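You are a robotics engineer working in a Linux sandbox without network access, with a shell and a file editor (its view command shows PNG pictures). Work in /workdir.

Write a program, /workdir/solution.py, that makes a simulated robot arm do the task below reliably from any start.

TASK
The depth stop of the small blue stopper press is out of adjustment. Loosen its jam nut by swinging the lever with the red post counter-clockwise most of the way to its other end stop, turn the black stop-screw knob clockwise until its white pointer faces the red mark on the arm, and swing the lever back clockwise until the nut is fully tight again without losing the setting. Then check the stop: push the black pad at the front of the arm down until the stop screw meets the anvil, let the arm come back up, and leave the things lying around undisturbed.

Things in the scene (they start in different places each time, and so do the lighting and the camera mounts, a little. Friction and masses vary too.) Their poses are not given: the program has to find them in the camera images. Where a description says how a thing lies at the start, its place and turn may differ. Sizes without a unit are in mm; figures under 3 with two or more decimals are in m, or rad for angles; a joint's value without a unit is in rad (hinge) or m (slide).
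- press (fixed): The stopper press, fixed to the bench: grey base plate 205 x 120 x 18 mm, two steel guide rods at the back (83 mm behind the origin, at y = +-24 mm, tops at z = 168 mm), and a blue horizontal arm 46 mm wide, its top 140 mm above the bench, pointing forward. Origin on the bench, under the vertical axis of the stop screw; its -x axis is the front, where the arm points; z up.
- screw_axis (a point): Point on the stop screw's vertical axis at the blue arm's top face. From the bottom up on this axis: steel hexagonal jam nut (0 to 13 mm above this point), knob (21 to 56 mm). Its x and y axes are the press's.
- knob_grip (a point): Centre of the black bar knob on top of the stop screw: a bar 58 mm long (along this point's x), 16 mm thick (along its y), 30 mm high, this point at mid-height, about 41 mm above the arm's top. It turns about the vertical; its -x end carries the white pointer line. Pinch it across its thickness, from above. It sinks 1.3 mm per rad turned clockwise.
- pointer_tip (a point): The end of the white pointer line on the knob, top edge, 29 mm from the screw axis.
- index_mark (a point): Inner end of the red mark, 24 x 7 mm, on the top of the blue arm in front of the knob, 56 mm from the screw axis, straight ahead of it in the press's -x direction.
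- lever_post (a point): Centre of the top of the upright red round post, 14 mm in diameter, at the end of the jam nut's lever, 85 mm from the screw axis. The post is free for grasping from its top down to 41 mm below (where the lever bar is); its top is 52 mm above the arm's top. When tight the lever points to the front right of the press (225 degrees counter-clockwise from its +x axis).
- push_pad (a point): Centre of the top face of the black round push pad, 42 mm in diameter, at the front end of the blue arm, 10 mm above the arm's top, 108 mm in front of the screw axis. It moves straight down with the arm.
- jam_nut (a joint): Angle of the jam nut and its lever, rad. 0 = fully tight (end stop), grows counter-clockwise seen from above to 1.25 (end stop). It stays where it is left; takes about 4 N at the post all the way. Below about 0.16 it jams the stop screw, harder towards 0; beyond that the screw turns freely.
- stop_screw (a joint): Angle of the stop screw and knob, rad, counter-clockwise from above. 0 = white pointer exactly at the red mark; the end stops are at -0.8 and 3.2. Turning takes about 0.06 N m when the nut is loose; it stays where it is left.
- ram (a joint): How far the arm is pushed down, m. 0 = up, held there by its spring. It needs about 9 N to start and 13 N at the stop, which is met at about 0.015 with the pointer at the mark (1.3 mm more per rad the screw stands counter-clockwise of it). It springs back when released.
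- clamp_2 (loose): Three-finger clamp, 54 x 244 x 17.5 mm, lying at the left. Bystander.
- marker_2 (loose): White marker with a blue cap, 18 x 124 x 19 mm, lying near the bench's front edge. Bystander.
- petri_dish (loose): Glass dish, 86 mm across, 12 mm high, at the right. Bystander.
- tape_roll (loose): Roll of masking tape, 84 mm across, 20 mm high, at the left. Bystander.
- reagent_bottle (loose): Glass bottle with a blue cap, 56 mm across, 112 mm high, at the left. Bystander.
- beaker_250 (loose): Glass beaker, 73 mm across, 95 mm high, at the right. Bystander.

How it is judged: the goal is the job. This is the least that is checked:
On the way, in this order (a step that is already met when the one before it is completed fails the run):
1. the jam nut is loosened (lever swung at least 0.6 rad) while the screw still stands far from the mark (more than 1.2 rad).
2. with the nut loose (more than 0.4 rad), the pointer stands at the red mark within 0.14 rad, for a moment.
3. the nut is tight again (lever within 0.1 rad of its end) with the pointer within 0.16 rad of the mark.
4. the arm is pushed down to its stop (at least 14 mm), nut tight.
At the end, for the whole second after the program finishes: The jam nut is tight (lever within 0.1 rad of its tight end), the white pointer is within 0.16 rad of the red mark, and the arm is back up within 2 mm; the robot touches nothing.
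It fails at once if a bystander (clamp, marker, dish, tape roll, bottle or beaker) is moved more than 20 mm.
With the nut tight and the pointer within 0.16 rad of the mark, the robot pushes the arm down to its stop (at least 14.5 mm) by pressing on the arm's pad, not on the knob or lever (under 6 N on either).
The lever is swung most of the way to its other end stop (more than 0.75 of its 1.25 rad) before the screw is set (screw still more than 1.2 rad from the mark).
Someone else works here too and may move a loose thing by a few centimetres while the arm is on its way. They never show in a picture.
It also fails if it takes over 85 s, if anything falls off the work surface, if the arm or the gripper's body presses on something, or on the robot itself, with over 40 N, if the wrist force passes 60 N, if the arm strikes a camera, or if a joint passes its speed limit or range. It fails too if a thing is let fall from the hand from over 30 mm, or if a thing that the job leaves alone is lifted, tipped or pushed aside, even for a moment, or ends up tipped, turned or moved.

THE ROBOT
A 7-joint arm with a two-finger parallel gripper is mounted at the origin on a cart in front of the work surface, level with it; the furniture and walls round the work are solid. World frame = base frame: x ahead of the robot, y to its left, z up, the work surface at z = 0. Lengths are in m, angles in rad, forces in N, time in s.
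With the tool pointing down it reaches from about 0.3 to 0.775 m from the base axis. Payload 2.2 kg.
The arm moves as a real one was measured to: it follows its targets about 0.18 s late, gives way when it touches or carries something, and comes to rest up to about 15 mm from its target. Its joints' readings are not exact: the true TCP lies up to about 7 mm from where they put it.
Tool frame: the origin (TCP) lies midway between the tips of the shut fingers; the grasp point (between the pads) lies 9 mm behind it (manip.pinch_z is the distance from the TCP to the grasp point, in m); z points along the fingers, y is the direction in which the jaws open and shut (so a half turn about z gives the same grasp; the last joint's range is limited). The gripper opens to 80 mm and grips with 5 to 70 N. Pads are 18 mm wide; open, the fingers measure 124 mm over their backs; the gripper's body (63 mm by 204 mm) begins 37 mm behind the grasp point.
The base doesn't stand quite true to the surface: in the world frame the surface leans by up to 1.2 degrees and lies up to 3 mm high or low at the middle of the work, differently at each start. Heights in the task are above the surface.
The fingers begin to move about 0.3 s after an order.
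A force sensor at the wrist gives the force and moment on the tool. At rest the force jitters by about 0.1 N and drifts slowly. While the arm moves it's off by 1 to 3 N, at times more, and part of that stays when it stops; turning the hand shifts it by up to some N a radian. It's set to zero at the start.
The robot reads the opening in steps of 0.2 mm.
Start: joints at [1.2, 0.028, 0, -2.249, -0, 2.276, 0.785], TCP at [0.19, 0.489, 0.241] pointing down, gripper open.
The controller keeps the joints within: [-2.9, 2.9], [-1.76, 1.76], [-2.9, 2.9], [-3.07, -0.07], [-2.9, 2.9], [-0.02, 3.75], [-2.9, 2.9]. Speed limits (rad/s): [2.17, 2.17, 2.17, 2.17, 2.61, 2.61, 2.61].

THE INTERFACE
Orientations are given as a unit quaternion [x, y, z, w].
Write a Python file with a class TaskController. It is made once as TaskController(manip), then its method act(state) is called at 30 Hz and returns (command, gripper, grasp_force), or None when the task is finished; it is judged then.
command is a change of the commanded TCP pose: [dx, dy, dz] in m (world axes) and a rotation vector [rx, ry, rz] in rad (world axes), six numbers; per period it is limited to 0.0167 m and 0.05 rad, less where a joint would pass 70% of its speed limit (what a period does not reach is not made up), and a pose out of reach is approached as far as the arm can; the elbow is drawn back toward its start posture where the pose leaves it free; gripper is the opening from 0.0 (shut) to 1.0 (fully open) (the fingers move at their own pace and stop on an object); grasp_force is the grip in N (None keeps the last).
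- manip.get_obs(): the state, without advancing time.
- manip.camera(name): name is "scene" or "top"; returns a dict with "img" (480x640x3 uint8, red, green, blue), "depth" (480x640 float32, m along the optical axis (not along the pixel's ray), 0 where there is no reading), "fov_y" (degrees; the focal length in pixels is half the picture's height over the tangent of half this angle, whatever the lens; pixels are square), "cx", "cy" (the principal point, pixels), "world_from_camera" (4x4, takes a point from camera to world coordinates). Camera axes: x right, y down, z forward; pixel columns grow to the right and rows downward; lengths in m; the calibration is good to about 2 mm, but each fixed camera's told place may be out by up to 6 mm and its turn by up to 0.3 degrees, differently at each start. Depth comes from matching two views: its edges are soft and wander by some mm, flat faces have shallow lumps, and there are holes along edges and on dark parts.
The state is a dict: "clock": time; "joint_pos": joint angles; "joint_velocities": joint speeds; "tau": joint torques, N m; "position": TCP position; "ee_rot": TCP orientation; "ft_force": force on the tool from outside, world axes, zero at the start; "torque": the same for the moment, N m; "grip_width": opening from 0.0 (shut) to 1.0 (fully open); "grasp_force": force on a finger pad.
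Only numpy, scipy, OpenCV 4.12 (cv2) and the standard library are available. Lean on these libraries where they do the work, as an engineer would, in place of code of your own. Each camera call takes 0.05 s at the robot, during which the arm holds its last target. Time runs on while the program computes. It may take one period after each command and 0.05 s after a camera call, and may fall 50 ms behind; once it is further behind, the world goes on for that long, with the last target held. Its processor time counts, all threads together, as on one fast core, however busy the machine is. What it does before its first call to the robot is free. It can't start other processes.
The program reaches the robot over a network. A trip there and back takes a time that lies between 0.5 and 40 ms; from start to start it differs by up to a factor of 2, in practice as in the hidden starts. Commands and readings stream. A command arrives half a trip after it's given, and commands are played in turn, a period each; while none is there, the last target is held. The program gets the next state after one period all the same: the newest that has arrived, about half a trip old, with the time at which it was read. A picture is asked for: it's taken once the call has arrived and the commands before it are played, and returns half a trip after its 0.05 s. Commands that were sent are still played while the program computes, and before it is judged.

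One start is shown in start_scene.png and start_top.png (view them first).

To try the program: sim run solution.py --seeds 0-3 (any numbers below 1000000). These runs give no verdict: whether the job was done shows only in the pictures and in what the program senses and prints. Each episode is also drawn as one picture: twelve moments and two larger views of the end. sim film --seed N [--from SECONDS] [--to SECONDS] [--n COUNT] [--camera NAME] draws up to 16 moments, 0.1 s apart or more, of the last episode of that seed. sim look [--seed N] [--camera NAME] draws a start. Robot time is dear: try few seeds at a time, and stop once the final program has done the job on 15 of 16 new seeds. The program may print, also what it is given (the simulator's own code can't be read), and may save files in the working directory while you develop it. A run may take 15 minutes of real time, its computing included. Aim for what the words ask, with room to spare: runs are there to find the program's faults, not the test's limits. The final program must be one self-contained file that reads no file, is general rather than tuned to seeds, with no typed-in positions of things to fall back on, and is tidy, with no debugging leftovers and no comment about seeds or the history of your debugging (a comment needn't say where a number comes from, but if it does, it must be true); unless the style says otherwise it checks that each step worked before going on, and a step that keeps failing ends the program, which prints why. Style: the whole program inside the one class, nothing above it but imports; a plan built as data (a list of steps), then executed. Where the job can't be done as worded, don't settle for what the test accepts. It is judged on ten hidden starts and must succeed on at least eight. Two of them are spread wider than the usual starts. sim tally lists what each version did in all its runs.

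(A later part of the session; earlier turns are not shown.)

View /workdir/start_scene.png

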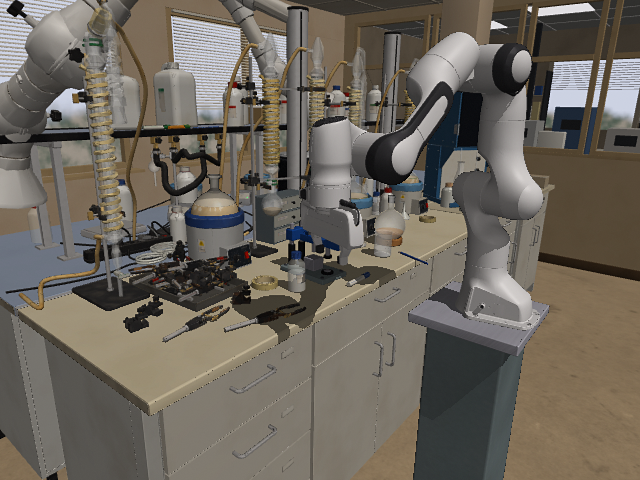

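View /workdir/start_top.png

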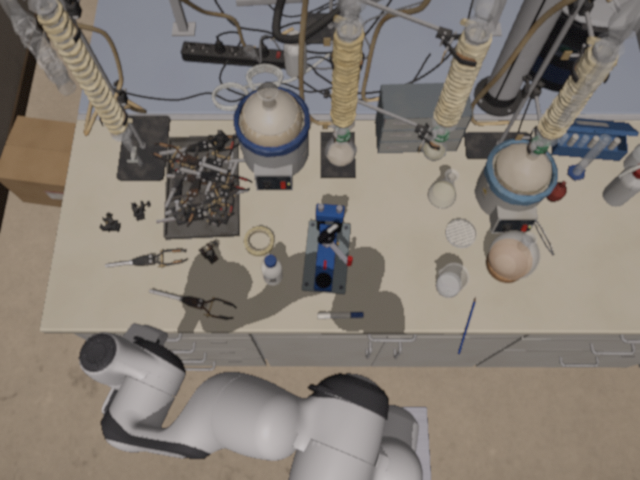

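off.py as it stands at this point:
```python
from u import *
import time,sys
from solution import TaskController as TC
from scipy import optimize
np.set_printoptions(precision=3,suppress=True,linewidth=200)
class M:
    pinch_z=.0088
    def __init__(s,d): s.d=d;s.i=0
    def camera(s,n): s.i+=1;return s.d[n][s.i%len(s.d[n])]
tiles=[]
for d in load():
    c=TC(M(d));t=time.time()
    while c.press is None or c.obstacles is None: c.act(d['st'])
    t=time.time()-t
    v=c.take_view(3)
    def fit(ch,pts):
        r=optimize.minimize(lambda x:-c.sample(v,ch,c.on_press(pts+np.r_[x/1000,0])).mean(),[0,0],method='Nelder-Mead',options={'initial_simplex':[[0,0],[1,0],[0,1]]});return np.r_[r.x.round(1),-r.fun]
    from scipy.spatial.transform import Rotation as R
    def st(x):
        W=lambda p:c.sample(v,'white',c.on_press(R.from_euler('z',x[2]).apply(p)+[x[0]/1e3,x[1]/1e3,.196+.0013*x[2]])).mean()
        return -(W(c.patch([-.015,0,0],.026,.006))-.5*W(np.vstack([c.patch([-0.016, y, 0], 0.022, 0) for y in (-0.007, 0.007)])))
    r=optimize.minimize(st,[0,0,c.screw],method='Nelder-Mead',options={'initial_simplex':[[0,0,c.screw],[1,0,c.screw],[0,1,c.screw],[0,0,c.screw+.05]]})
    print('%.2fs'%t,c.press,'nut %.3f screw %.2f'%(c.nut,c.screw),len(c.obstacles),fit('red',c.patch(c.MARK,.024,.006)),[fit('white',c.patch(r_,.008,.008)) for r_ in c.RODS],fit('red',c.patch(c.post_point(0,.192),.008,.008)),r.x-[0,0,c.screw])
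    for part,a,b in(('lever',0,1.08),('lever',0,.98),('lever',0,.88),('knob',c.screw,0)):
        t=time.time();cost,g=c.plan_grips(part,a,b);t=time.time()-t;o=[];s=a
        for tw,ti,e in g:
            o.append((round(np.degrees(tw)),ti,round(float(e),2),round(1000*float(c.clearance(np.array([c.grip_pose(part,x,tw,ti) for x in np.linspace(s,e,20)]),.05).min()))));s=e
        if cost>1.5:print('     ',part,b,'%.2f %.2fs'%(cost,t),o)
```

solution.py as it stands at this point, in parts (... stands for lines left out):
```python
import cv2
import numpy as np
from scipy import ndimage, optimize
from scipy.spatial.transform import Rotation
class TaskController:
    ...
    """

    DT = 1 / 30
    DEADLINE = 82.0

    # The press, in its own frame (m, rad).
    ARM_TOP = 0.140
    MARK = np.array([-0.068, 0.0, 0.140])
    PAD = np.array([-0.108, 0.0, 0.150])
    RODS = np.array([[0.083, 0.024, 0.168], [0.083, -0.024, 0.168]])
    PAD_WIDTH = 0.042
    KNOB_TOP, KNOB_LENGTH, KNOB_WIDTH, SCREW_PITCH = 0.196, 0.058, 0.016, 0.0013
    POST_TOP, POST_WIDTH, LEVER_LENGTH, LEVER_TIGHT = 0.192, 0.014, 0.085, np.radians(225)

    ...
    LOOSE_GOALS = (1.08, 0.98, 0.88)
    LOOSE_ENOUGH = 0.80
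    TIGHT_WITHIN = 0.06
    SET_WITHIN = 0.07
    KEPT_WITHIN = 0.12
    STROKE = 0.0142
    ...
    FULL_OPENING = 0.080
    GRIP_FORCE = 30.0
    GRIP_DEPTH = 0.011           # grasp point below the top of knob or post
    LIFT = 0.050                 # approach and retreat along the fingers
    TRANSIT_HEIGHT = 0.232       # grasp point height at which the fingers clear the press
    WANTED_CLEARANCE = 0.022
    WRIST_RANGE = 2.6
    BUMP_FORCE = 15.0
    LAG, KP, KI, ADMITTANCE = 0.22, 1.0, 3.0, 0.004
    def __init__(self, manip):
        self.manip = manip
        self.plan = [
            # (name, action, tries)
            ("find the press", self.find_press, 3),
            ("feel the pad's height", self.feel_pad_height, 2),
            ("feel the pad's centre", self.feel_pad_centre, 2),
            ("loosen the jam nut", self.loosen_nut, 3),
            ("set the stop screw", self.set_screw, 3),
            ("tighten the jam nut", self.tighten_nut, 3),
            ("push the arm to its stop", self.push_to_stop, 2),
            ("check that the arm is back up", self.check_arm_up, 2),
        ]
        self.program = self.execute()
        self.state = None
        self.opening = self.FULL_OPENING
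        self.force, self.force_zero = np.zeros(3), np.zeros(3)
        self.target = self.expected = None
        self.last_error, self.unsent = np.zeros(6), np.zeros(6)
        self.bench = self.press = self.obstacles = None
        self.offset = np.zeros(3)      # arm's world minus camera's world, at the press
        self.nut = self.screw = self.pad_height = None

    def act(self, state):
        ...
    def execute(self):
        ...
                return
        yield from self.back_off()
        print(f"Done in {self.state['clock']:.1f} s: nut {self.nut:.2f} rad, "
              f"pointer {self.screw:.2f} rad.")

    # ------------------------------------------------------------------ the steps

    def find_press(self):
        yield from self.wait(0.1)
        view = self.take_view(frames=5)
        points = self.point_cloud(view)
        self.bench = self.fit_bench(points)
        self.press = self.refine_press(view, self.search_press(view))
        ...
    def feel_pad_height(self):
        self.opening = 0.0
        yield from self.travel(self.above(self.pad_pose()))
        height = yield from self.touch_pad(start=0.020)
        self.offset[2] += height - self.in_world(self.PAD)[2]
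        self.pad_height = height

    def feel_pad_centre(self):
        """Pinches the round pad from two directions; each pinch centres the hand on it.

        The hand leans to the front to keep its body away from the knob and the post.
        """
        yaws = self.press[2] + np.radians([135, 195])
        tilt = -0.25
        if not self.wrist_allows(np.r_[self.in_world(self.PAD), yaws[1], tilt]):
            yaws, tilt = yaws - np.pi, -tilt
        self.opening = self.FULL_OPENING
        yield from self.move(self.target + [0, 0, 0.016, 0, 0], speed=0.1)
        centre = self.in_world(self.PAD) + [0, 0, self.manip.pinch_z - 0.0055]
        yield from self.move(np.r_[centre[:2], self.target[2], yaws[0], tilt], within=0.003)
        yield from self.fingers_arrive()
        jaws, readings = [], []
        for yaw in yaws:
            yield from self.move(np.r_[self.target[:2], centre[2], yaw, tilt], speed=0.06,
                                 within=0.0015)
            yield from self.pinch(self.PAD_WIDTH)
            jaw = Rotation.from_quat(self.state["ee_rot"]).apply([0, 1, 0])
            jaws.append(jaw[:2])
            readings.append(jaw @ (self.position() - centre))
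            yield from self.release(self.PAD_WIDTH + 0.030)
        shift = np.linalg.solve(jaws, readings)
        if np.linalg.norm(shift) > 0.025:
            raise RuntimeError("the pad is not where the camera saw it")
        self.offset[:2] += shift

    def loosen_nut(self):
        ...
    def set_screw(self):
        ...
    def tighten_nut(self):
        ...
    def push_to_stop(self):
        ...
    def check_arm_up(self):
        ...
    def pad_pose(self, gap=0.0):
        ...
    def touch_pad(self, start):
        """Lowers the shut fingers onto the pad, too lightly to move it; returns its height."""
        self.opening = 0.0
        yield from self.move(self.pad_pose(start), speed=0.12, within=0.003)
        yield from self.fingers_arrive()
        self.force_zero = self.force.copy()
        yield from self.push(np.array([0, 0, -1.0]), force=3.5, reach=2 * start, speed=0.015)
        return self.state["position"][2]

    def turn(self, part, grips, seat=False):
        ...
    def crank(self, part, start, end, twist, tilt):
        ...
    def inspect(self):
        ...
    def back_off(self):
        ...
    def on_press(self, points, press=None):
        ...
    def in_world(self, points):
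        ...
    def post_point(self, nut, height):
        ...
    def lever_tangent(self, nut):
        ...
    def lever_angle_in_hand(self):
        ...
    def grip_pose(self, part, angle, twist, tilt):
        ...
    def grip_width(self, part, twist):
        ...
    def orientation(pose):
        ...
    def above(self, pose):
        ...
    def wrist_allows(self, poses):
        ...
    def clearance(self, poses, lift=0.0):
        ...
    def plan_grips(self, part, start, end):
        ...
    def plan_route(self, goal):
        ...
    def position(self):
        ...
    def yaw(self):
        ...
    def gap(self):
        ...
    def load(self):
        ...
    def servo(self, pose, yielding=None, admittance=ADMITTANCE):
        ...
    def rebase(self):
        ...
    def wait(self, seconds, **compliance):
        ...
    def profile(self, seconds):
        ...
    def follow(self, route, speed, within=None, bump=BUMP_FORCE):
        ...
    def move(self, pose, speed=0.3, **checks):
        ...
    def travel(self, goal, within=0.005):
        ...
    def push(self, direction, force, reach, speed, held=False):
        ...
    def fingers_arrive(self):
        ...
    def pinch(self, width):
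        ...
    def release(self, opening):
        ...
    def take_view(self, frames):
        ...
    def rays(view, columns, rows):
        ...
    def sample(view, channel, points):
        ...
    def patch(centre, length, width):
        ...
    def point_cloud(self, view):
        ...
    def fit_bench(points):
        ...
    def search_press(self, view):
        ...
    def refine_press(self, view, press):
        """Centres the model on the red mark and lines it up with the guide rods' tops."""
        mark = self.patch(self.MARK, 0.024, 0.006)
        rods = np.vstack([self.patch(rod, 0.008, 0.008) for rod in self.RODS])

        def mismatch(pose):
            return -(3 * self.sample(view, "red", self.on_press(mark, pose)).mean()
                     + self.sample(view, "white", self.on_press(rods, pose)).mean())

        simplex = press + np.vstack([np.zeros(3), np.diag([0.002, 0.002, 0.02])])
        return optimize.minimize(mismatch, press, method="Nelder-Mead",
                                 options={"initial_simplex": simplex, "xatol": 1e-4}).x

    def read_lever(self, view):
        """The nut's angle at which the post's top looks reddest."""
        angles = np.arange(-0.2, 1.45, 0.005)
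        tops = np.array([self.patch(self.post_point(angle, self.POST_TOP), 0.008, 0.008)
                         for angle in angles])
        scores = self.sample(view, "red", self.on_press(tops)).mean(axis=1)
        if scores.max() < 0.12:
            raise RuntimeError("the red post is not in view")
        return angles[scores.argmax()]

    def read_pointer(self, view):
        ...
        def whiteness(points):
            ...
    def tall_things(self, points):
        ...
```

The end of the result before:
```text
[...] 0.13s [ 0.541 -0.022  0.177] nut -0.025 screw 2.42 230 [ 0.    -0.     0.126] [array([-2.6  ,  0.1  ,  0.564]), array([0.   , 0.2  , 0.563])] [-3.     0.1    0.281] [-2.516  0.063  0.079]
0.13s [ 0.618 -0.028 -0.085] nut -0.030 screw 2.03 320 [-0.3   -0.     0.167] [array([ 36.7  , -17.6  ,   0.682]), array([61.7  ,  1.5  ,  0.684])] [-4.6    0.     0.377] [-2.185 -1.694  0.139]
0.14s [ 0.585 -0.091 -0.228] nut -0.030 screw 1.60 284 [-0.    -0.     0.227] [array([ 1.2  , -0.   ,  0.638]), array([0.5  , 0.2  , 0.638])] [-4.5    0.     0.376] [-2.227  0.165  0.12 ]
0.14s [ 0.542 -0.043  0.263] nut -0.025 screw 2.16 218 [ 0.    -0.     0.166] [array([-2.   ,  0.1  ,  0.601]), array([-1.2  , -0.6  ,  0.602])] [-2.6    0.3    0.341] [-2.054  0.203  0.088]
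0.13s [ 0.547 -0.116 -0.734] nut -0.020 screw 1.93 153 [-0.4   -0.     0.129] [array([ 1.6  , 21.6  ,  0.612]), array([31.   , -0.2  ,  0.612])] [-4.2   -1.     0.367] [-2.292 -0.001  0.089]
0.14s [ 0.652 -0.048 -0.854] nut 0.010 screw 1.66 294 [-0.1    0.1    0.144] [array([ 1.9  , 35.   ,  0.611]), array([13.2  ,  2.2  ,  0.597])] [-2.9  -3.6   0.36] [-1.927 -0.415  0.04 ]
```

```bash
cd /workdir; python3 - <<'E'
s=open('solution.py').read()
s=s.replace("MARK = np.array([-0.068,","MARK = np.array([-0.066,")
s=s.replace("""        rods = np.vstack([self.patch(rod, 0.008, 0.008) for rod in self.RODS])
""","""        rods = np.vstack([self.patch(rod, 0.008, 0.010) for rod in self.RODS])
        flanks = np.vstack([self.patch(rod + [0, y, 0], 0.004, 0)
                            for rod in self.RODS for y in (-0.009, 0.009)])
""")
s=s.replace("""self.on_press(rods, pose)).mean())""","""self.on_press(rods, pose)).mean()
                     - 0.5 * self.sample(view, "white", self.on_press(flanks, pose)).mean())""")
open('solution.py','w').write(s)
s=open('off.py').read()
s=s.replace("[fit('white',c.patch(r_,.008,.008)) for r_ in c.RODS],","np.sort(np.r_[np.linalg.norm(c.obstacles[:,:2]-c.press[:2],axis=1),1,1,1])[:3],")
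s=s.replace("cost>1.5","cost>1.25")
s+='''
    im=np.zeros((400,400,3),'u1')
    for p in c.obstacles: cv2.circle(im,(int(200-(p[1]-c.press[1])*1000),int(300-(p[0]-c.press[0])*1000)),1,(255,255,0) if p[2]>.3 else (0,128,255),-1)
    cv2.circle(im,(200,300),104,(90,90,90));im[0]=im[:,0]=90;tiles.append(im)
cv2.imwrite('o.png',np.vstack([np.hstack(tiles[i:i+4]) for i in range(0,16,4)]))
'''
open('off.py','w').write(s)
E
python3 off.py
```

View /workdir/o.png

```text
0.17s [ 0.663 -0.1    0.08 ] nut -0.030 screw 1.64 291 [ 0.    -0.     0.144] [0.085 0.085 0.086] [-2.5    1.     0.356] [ 0.056 -0.648 -0.004]
      lever 1.08 2.24 0.01s [(-120, 0.3, 1.08, 21)]
      lever 0.98 2.06 0.01s [(60, -0.3, 0.98, 28)]
      lever 0.88 2.06 0.01s [(60, -0.3, 0.88, 34)]
      knob 0 2.01 0.00s [(-90, 0.0, 0.0, 19)]
0.14s [ 0.619  0.073 -0.066] nut 0.005 screw 2.16 158 [0.1   0.    0.202] [0.121 0.121 0.122] [-1.    -1.1    0.383] [ 0.791 -0.184 -0.042]
      lever 1.08 1.28 0.01s [(0, 0.0, 1.08, 18)]
0.13s [ 0.646 -0.015 -0.536] nut 0.025 screw 2.36 260 [0.2   0.    0.123] [0.117 0.117 0.117] [ 0.    -2.4    0.401] [ 1.026 -0.133 -0.058]
0.13s [0.494 0.227 0.311] nut -0.015 screw 1.85 0 [ 0.    -0.     0.131] [1. 1. 1.] [-2.2    0.3    0.392] [-0.622 -0.351  0.03 ]
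0.13s [ 0.529  0.053 -0.682] nut 0.005 screw 2.12 161 [0.   0.   0.19] [0.205 0.205 0.206] [-1.1  -1.3   0.32] [-0.793  0.245  0.012]
0.14s [ 0.609  0.178 -0.416] nut 0.010 screw 1.94 264 [0.3   0.1   0.203] [0.162 0.162 0.163] [-1.4   -1.7    0.366] [-0.183  0.483 -0.027]
0.14s [0.514 0.086 0.635] nut -0.025 screw 2.17 155 [0.    0.    0.121] [0.216 0.217 0.217] [-1.3   1.7   0.41] [ 0.161  0.29  -0.011]
0.14s [ 0.611  0.001 -0.388] nut 0.020 screw 1.68 288 [0.    0.    0.146] [0.137 0.138 0.14 ] [-0.1   -2.1    0.337] [ 0.218  0.138 -0.015]
0.13s [ 0.552 -0.002 -0.158] nut -0.015 screw 1.63 183 [0.2   0.    0.116] [0.188 0.188 0.189] [-2.    -0.1    0.375] [-0.715 -0.178  0.046]
0.13s [ 0.615  0.064 -0.002] nut -0.020 screw 1.59 190 [0.2  0.   0.18] [0.117 0.119 0.119] [-2.4    0.5    0.361] [-0.184 -0.469  0.015]
0.14s [ 0.539 -0.022  0.184] nut -0.010 screw 2.47 216 [0.2   0.    0.126] [0.213 0.213 0.213] [-1.2    0.2    0.281] [-0.283 -0.351  0.022]
0.15s [ 0.616 -0.027 -0.083] nut -0.020 screw 2.12 320 [0.    0.    0.167] [0.136 0.137 0.138] [-2.4    0.     0.377] [ 0.04  -1.81   0.052]
0.15s [ 0.583 -0.09  -0.225] nut -0.015 screw 1.72 282 [0.3   0.    0.227] [0.162 0.164 0.165] [-2.4    0.     0.376] [ 0.105  0.009 -0.007]
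0.14s [ 0.54  -0.043  0.27 ] nut -0.010 screw 2.23 210 [ 0.1   -0.     0.166] [0.229 0.229 0.229] [-1.     0.2    0.341] [-0.026 -0.27   0.011]
0.14s [ 0.545 -0.115 -0.739] nut 0.000 screw 2.07 151 [0.5   0.1   0.129] [0.191 0.192 0.192] [-1.1   -1.     0.367] [ 0.551  0.414 -0.046]
0.15s [ 0.65  -0.046 -0.864] nut 0.030 screw 1.77 294 [0.2   0.1   0.144] [0.125 0.125 0.126] [ 0.   -3.5   0.36] [ 0.388  0.229 -0.061]
```

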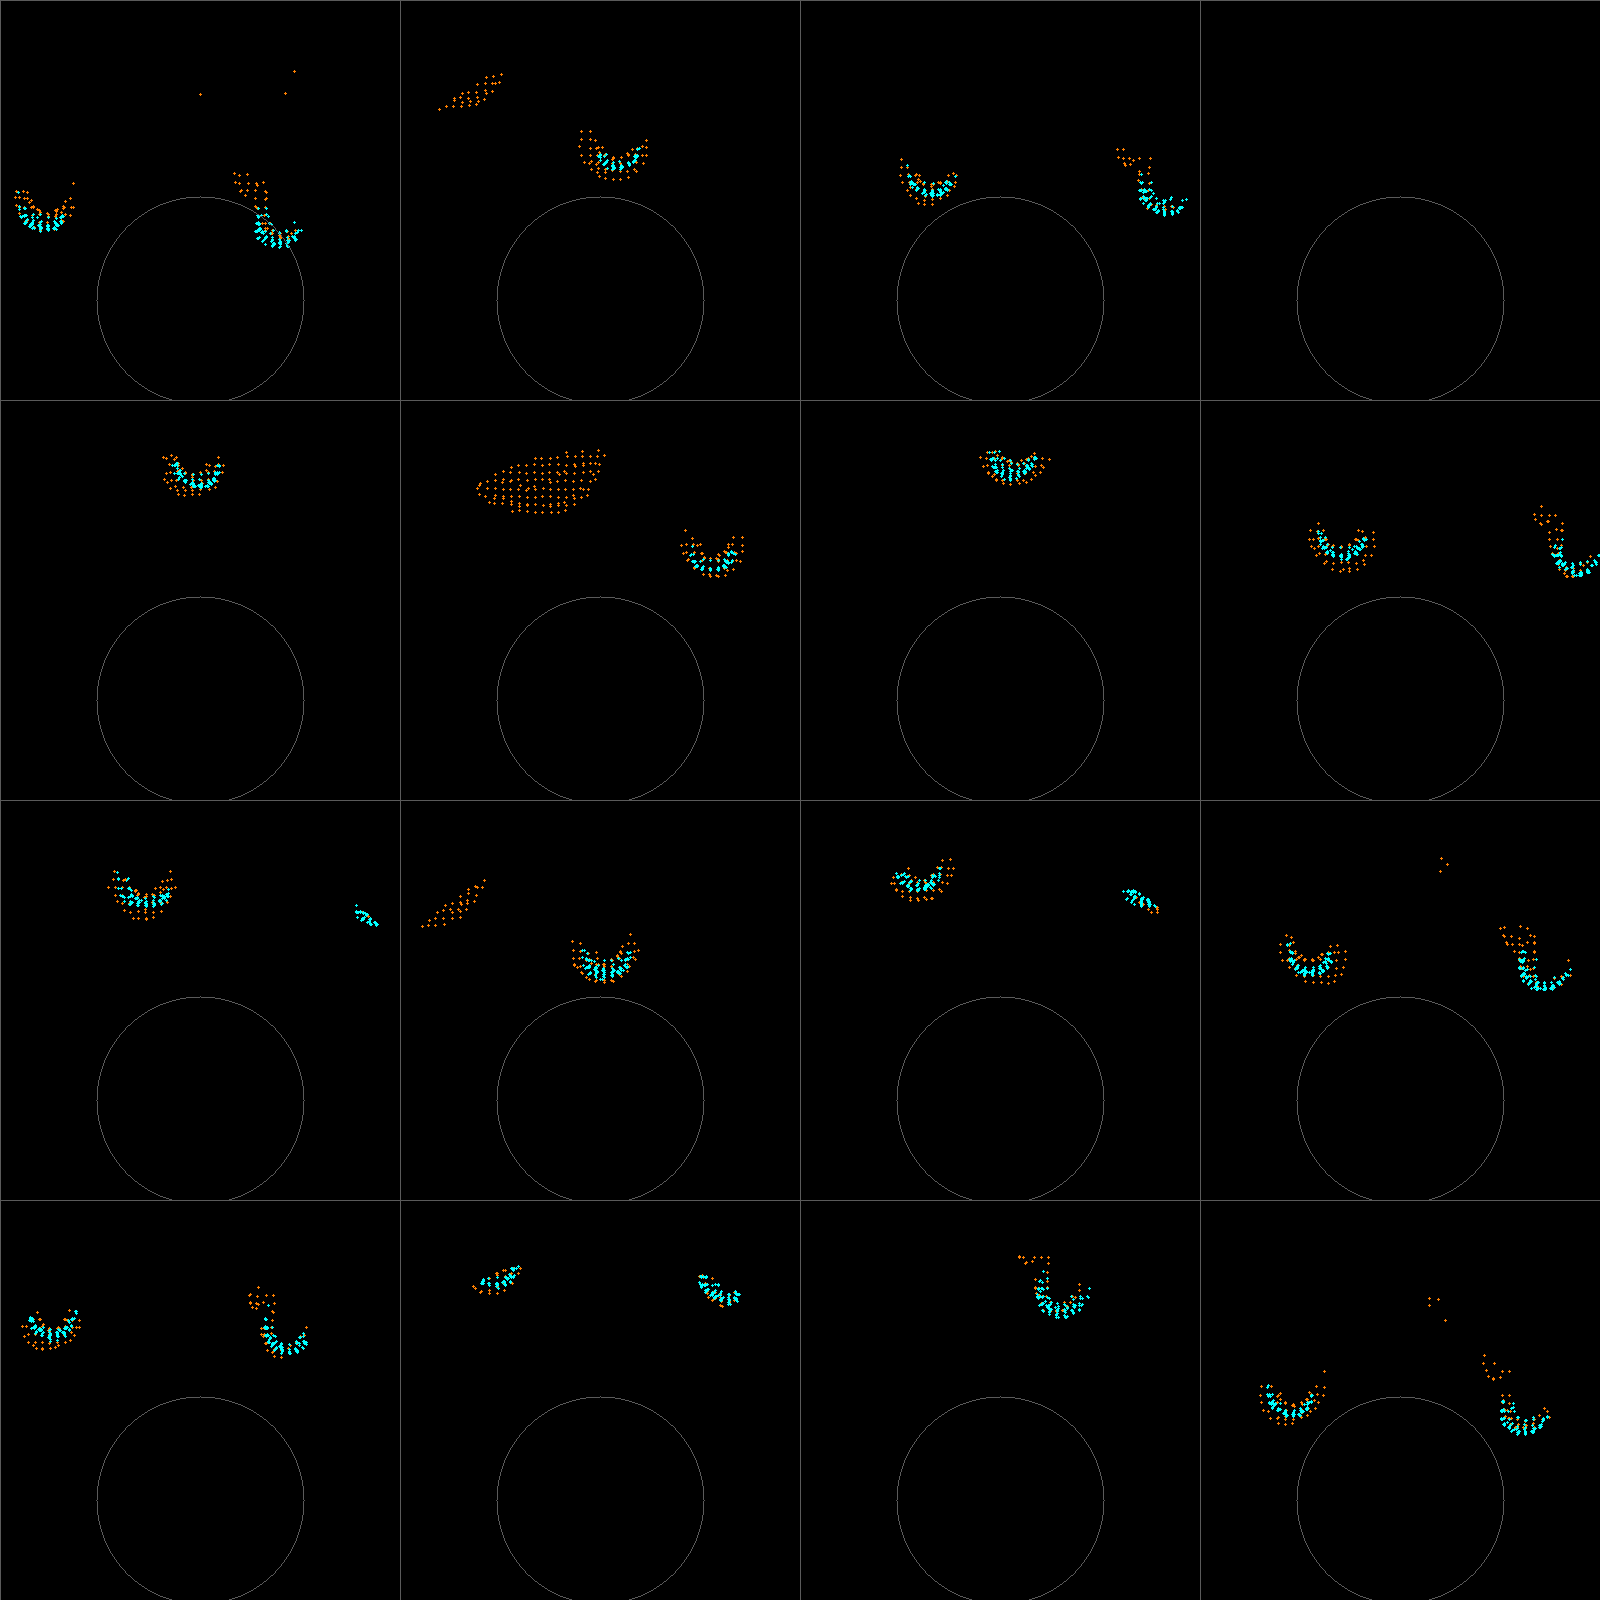

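```bash
cd /workdir; python3 - <<'E'
s=open('solution.py').read()
s=s.replace('''        """The nut's angle at which the post's top looks reddest."""''','''        """The nut's angle at which the post's upper end looks reddest."""''')
s=s.replace("self.post_point(angle, self.POST_TOP), 0.008, 0.008)","self.post_point(angle, self.POST_TOP - 0.006), 0.008, 0.008)")
open('solution.py','w').write(s)
E
cat > wrap.txt <<'E'


import pickle, os
_Base = TaskController
class TaskController(_Base):
    def __init__(s, m):
        super().__init__(m); s.log=[]; s.views=[]; s.tag=''
    def act(s, st):
        r=super().act(st)
        s.log.append((st['clock'],s.tag,s.target.copy(),s.position(),s.yaw(),st['ft_force'].copy(),s.gap(),st['joint_pos'].copy()))
        if r is None or len(s.log)%300==0: pickle.dump((s.log,s.views),open('d/log_%d.pkl'%(s.press[0]*1e4),'wb'))
        if r is None:
            q=np.array([l[7] for l in s.log]); print('log',int(s.press[0]*1e4),'q7',q[:,6].min().round(2),q[:,6].max().round(2),'minclear',round(min(s.clearance(np.array([np.r_[l[3],l[4],l[2][4]]]))[0] for l in s.log[::4]),3))
        return r
    def take_view(s,frames):
        v=super().take_view(frames); s.views.append({k:v[k] for k in v if k!='depths'}); return v
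def _w(name,show):
    f=getattr(_Base,name)
    def g(s,*a,**k):
        s.tag=name; t=s.state['clock']
        r=yield from f(s,*a,**k)
        if show: print('%5.1f %4.1fs %s'%(s.state['clock'],s.state['clock']-t,name),show(s,a))
        s.tag='-'
        return r
    setattr(TaskController,name,g)
_ns=lambda s,a:'nut %.3f screw %.3f'%(s.nut,s.screw)
_w('find_press',lambda s,a:(s.press.round(3),_ns(s,a)))
_w('feel_pad_centre',lambda s,a:(s.offset*1000).round(1))
_w('turn',lambda s,a:(a[0],np.round(a[1],2).tolist(),_ns(s,a)))
_w('inspect',_ns)
_w('pinch',lambda s,a:'gap %.1f'%(s.gap()*1000))
_w('push',lambda s,a:'z %.1f F %s'%(s.state['position'][2]*1000,s.load().round(1)))
for n in('crank','travel','move','release','fingers_arrive','wait'): _w(n,None)
E
cat > go.sh <<'E'
cat solution.py wrap.txt > dbg.py; sim run dbg.py --seeds $1
E
sh go.sh 1
```

```text
seed 1: ran (52.19 s, 0.12 s of it while the program computed)
  peaks (forces smoothed over 0.04 s; joint_speed as a share of its limit): {'wrist_N': 32.06, 'joint_speed': 0.67}
  printed:
      0.1  0.1s find_press (array([0.494, 0.227, 0.311]), 'nut 0.000 screw 1.850')
      5.9  1.7s push z 154.6 F [-2.1 -1.1  4.5]
     10.0  0.9s pinch gap 40.5
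     13.2  0.9s pinch gap 40.7
     13.8  8.0s feel_pad_centre [ 9.  -6.  -1.1]
     17.2  0.9s pinch gap 13.3
     21.1  7.2s turn ('lever', [[0.0, 0.0, 1.08]], 'nut 1.065 screw 1.850')
     24.3  0.9s pinch gap 16.0
     28.4  7.3s turn ('knob', [[0.0, 0.0, 0.0]], 'nut 1.065 screw 0.003')
     29.8  1.4s inspect nut 1.070 screw 0.020
     34.8  0.9s pinch gap 13.3
     37.9  0.7s push z 174.6 F [10.6 -6.5 -2.7]
     39.5  9.7s turn ('lever', [[0.0, 0.0, 0.0]], 'nut 0.008 screw 0.020')
     40.9  1.4s inspect nut -0.010 screw 0.020
     44.4  0.8s push z 154.4 F [-1.7  0.   4.8]
     45.9  1.5s push z 138.5 F [-12.9  -1.4  24.4]
     49.6  0.8s push z 154.3 F [-2.2 -1.   4.1]
    Done in 50.9 s: nut -0.01 rad, pointer 0.02 rad.
    log 4936 q7 -1.16 2.18 minclear 1.0
seed 1 drawn, picture: /workdir/pics/film_18_1.png
1 run
```

View /workdir/pics/film_18_1.png

```bash
cd /workdir; cat > pl.py <<'E'
import pickle,sys,numpy as np,cv2
log,views=pickle.load(open('d/log_%s.pkl'%sys.argv[1],'rb'))
t=np.array([l[0] for l in log]);T=np.array([l[2] for l in log]);P=np.array([l[3] for l in log]);Y=np.array([l[4] for l in log]);F=np.array([l[5] for l in log]);G=np.array([l[6] for l in log])
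t0,t1=(float(sys.argv[2]),float(sys.argv[3])) if len(sys.argv)>2 else (0,t[-1])
W=1900;im=np.full((1200,W,3),255,'u1');X=(t-t0)/(t1-t0)*W
def pan(k,ys,lo,hi,step):
    sub=im[k*300:(k+1)*300]
    for v in np.arange(lo,hi,step): y=int((hi-v)/(hi-lo)*300);cv2.line(sub,(0,y),(W,y),(220,220,220));cv2.putText(sub,'%g'%round(v,3),(0,y),0,.4,0)
    for y,c in zip(ys,[(0,0,255),(0,160,0),(255,0,0),(0,0,0)]): cv2.polylines(sub,[np.c_[X,(hi-y)/(hi-lo)*300].astype('i4')],0,c,1,16)
    sub[0]=0
for i in range(1,len(log)):
    if log[i][1]!=log[i-1][1] and log[i][1]!='-': cv2.line(im,(int(X[i]),0),(int(X[i]),1200),(200,200,200));cv2.putText(im,log[i][1][:5]+' %.0f'%t[i],(int(X[i]),15+12*(i%4)),0,.4,0)
pan(0,[*((P-T[:,:3])*1000).T,(Y-T[:,3])*100],-20,20,5);pan(1,F.T,-20,35,5);pan(2,[G*1000],0,85,10);pan(3,[P[:,2]*1000,T[:,2]*1000],130,250,10)
cv2.imwrite('o.png',im)
E
python3 pl.py 4936
```

View /workdir/o.png

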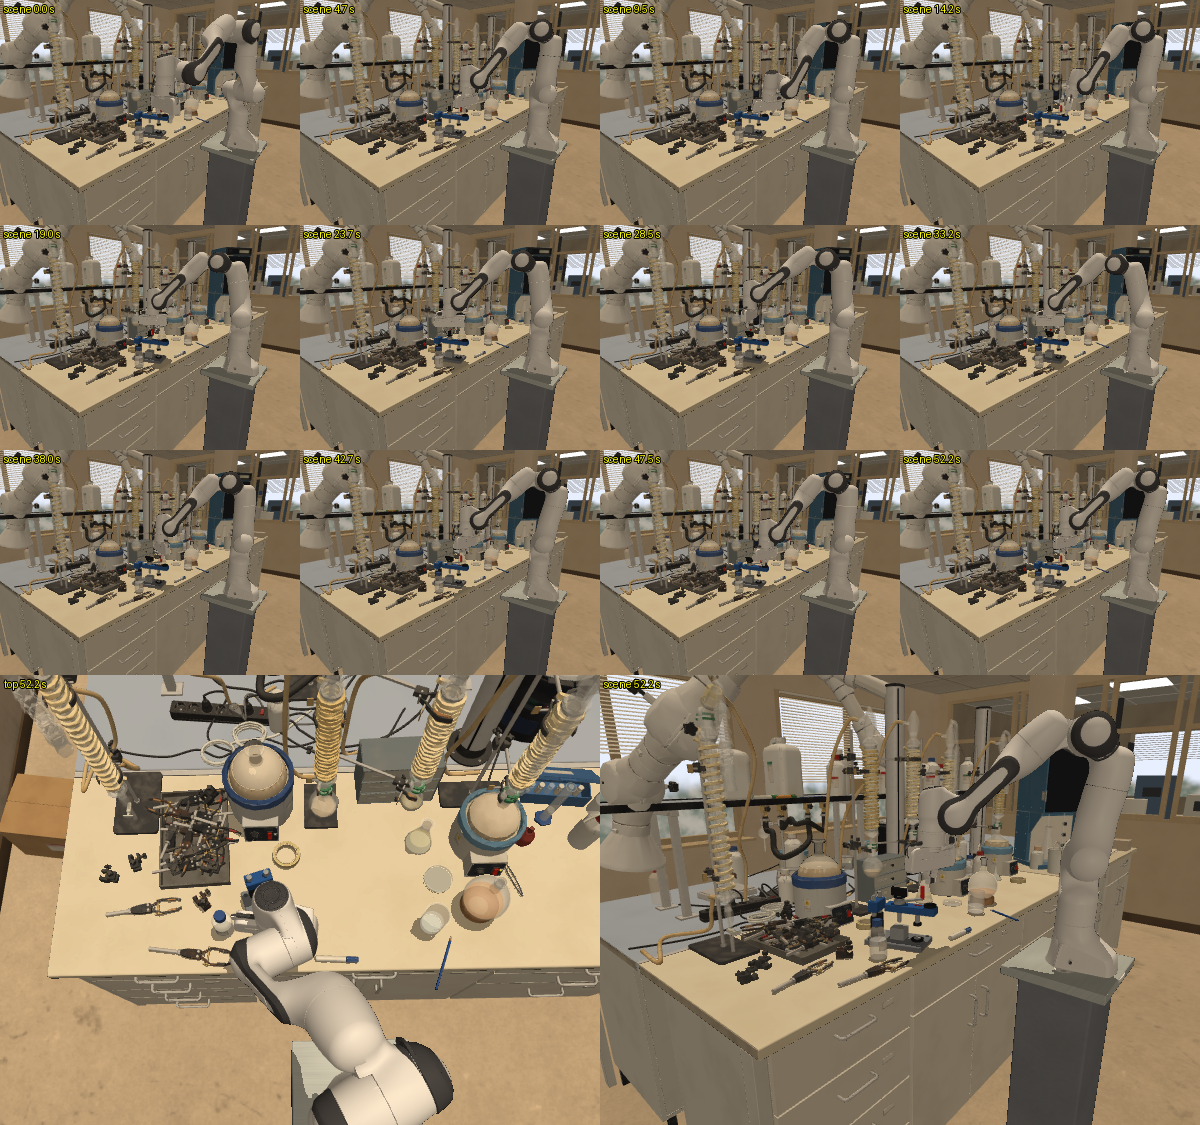

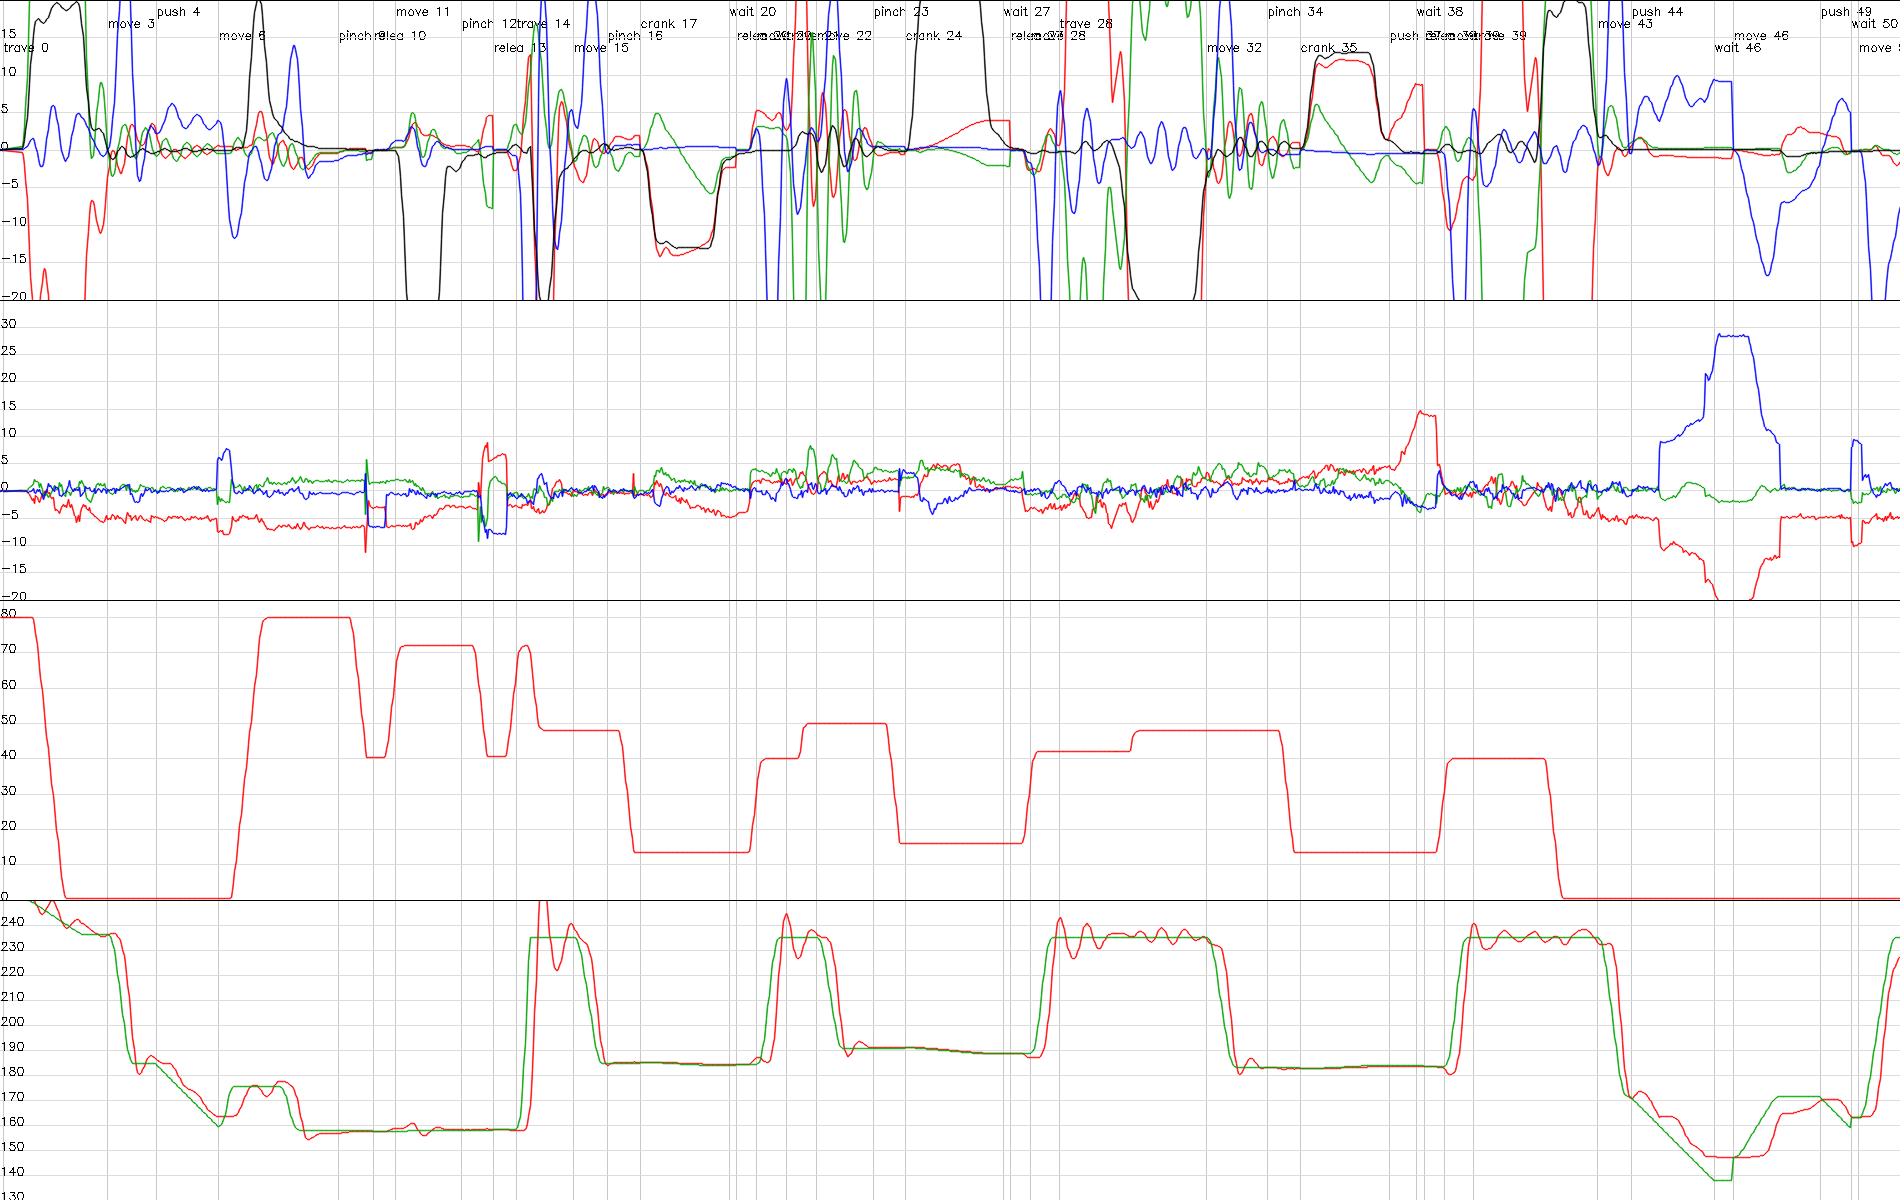

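```bash
cd /workdir; cat > id.py <<'E'
import pickle,numpy as np
from scipy import optimize,signal
log,_=pickle.load(open('d/ex1.pkl','rb'))
t=np.array([l[0]['clock'] for l in log]);P=np.array([l[0]['position'] for l in log]);U=np.array([l[1] for l in log])
def sim(x,u,tt):
    d,w,z,f=x;h=1/300;T=np.arange(tt[0],tt[-1],h);ui=np.interp(T-d,tt,u);y=u[0];v=0;o=[]
    for k in ui:
        v+=h*(w*w*(k-y)-2*z*w*v);v-=np.clip(v,-h*w*w*abs(f),h*w*w*abs(f));y+=h*v;o.append(y)
    return np.interp(tt,T,o)
for name,ax,a,b in(('x',0,0,1.8),('z',2,0,1.8),('y',1,0,1.8),('y',1,7.4,11.2),('y',1,15,16.3)):
    m=(t>=a)&(t<b);r=optimize.least_squares(lambda x:(sim(x[:4],U[m,ax],t[m])+x[4]-P[m,ax])*1e3,[.05,12,.8,.002,0],x_scale=[.01,1,.1,.001,.001],diff_step=1e-2)
    print(name,r.x.round(4),np.std(r.fun))
E
python3 id.py
```

```text
x [ 8.3600e-02  9.4394e+00  5.7490e-01  2.6000e-03 -3.0000e-04] 0.15189958161936107
z [ 1.0510e-01  8.9411e+00  5.1440e-01  5.6000e-03 -3.0000e-04] 0.07751680984403443
y [-4.4300e-02  5.2883e+00  4.2730e-01  4.9000e-03  1.0000e-04] 0.06940769763763215
y [-2.9700e-02  4.2494e+00  5.1100e-01  2.6000e-03  1.0000e-03] 0.5398528520811053
y [ 1.03600e-01  1.06473e+01  6.36700e-01  0.00000e+00 -2.30000e-03] 0.014200564131061261
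```

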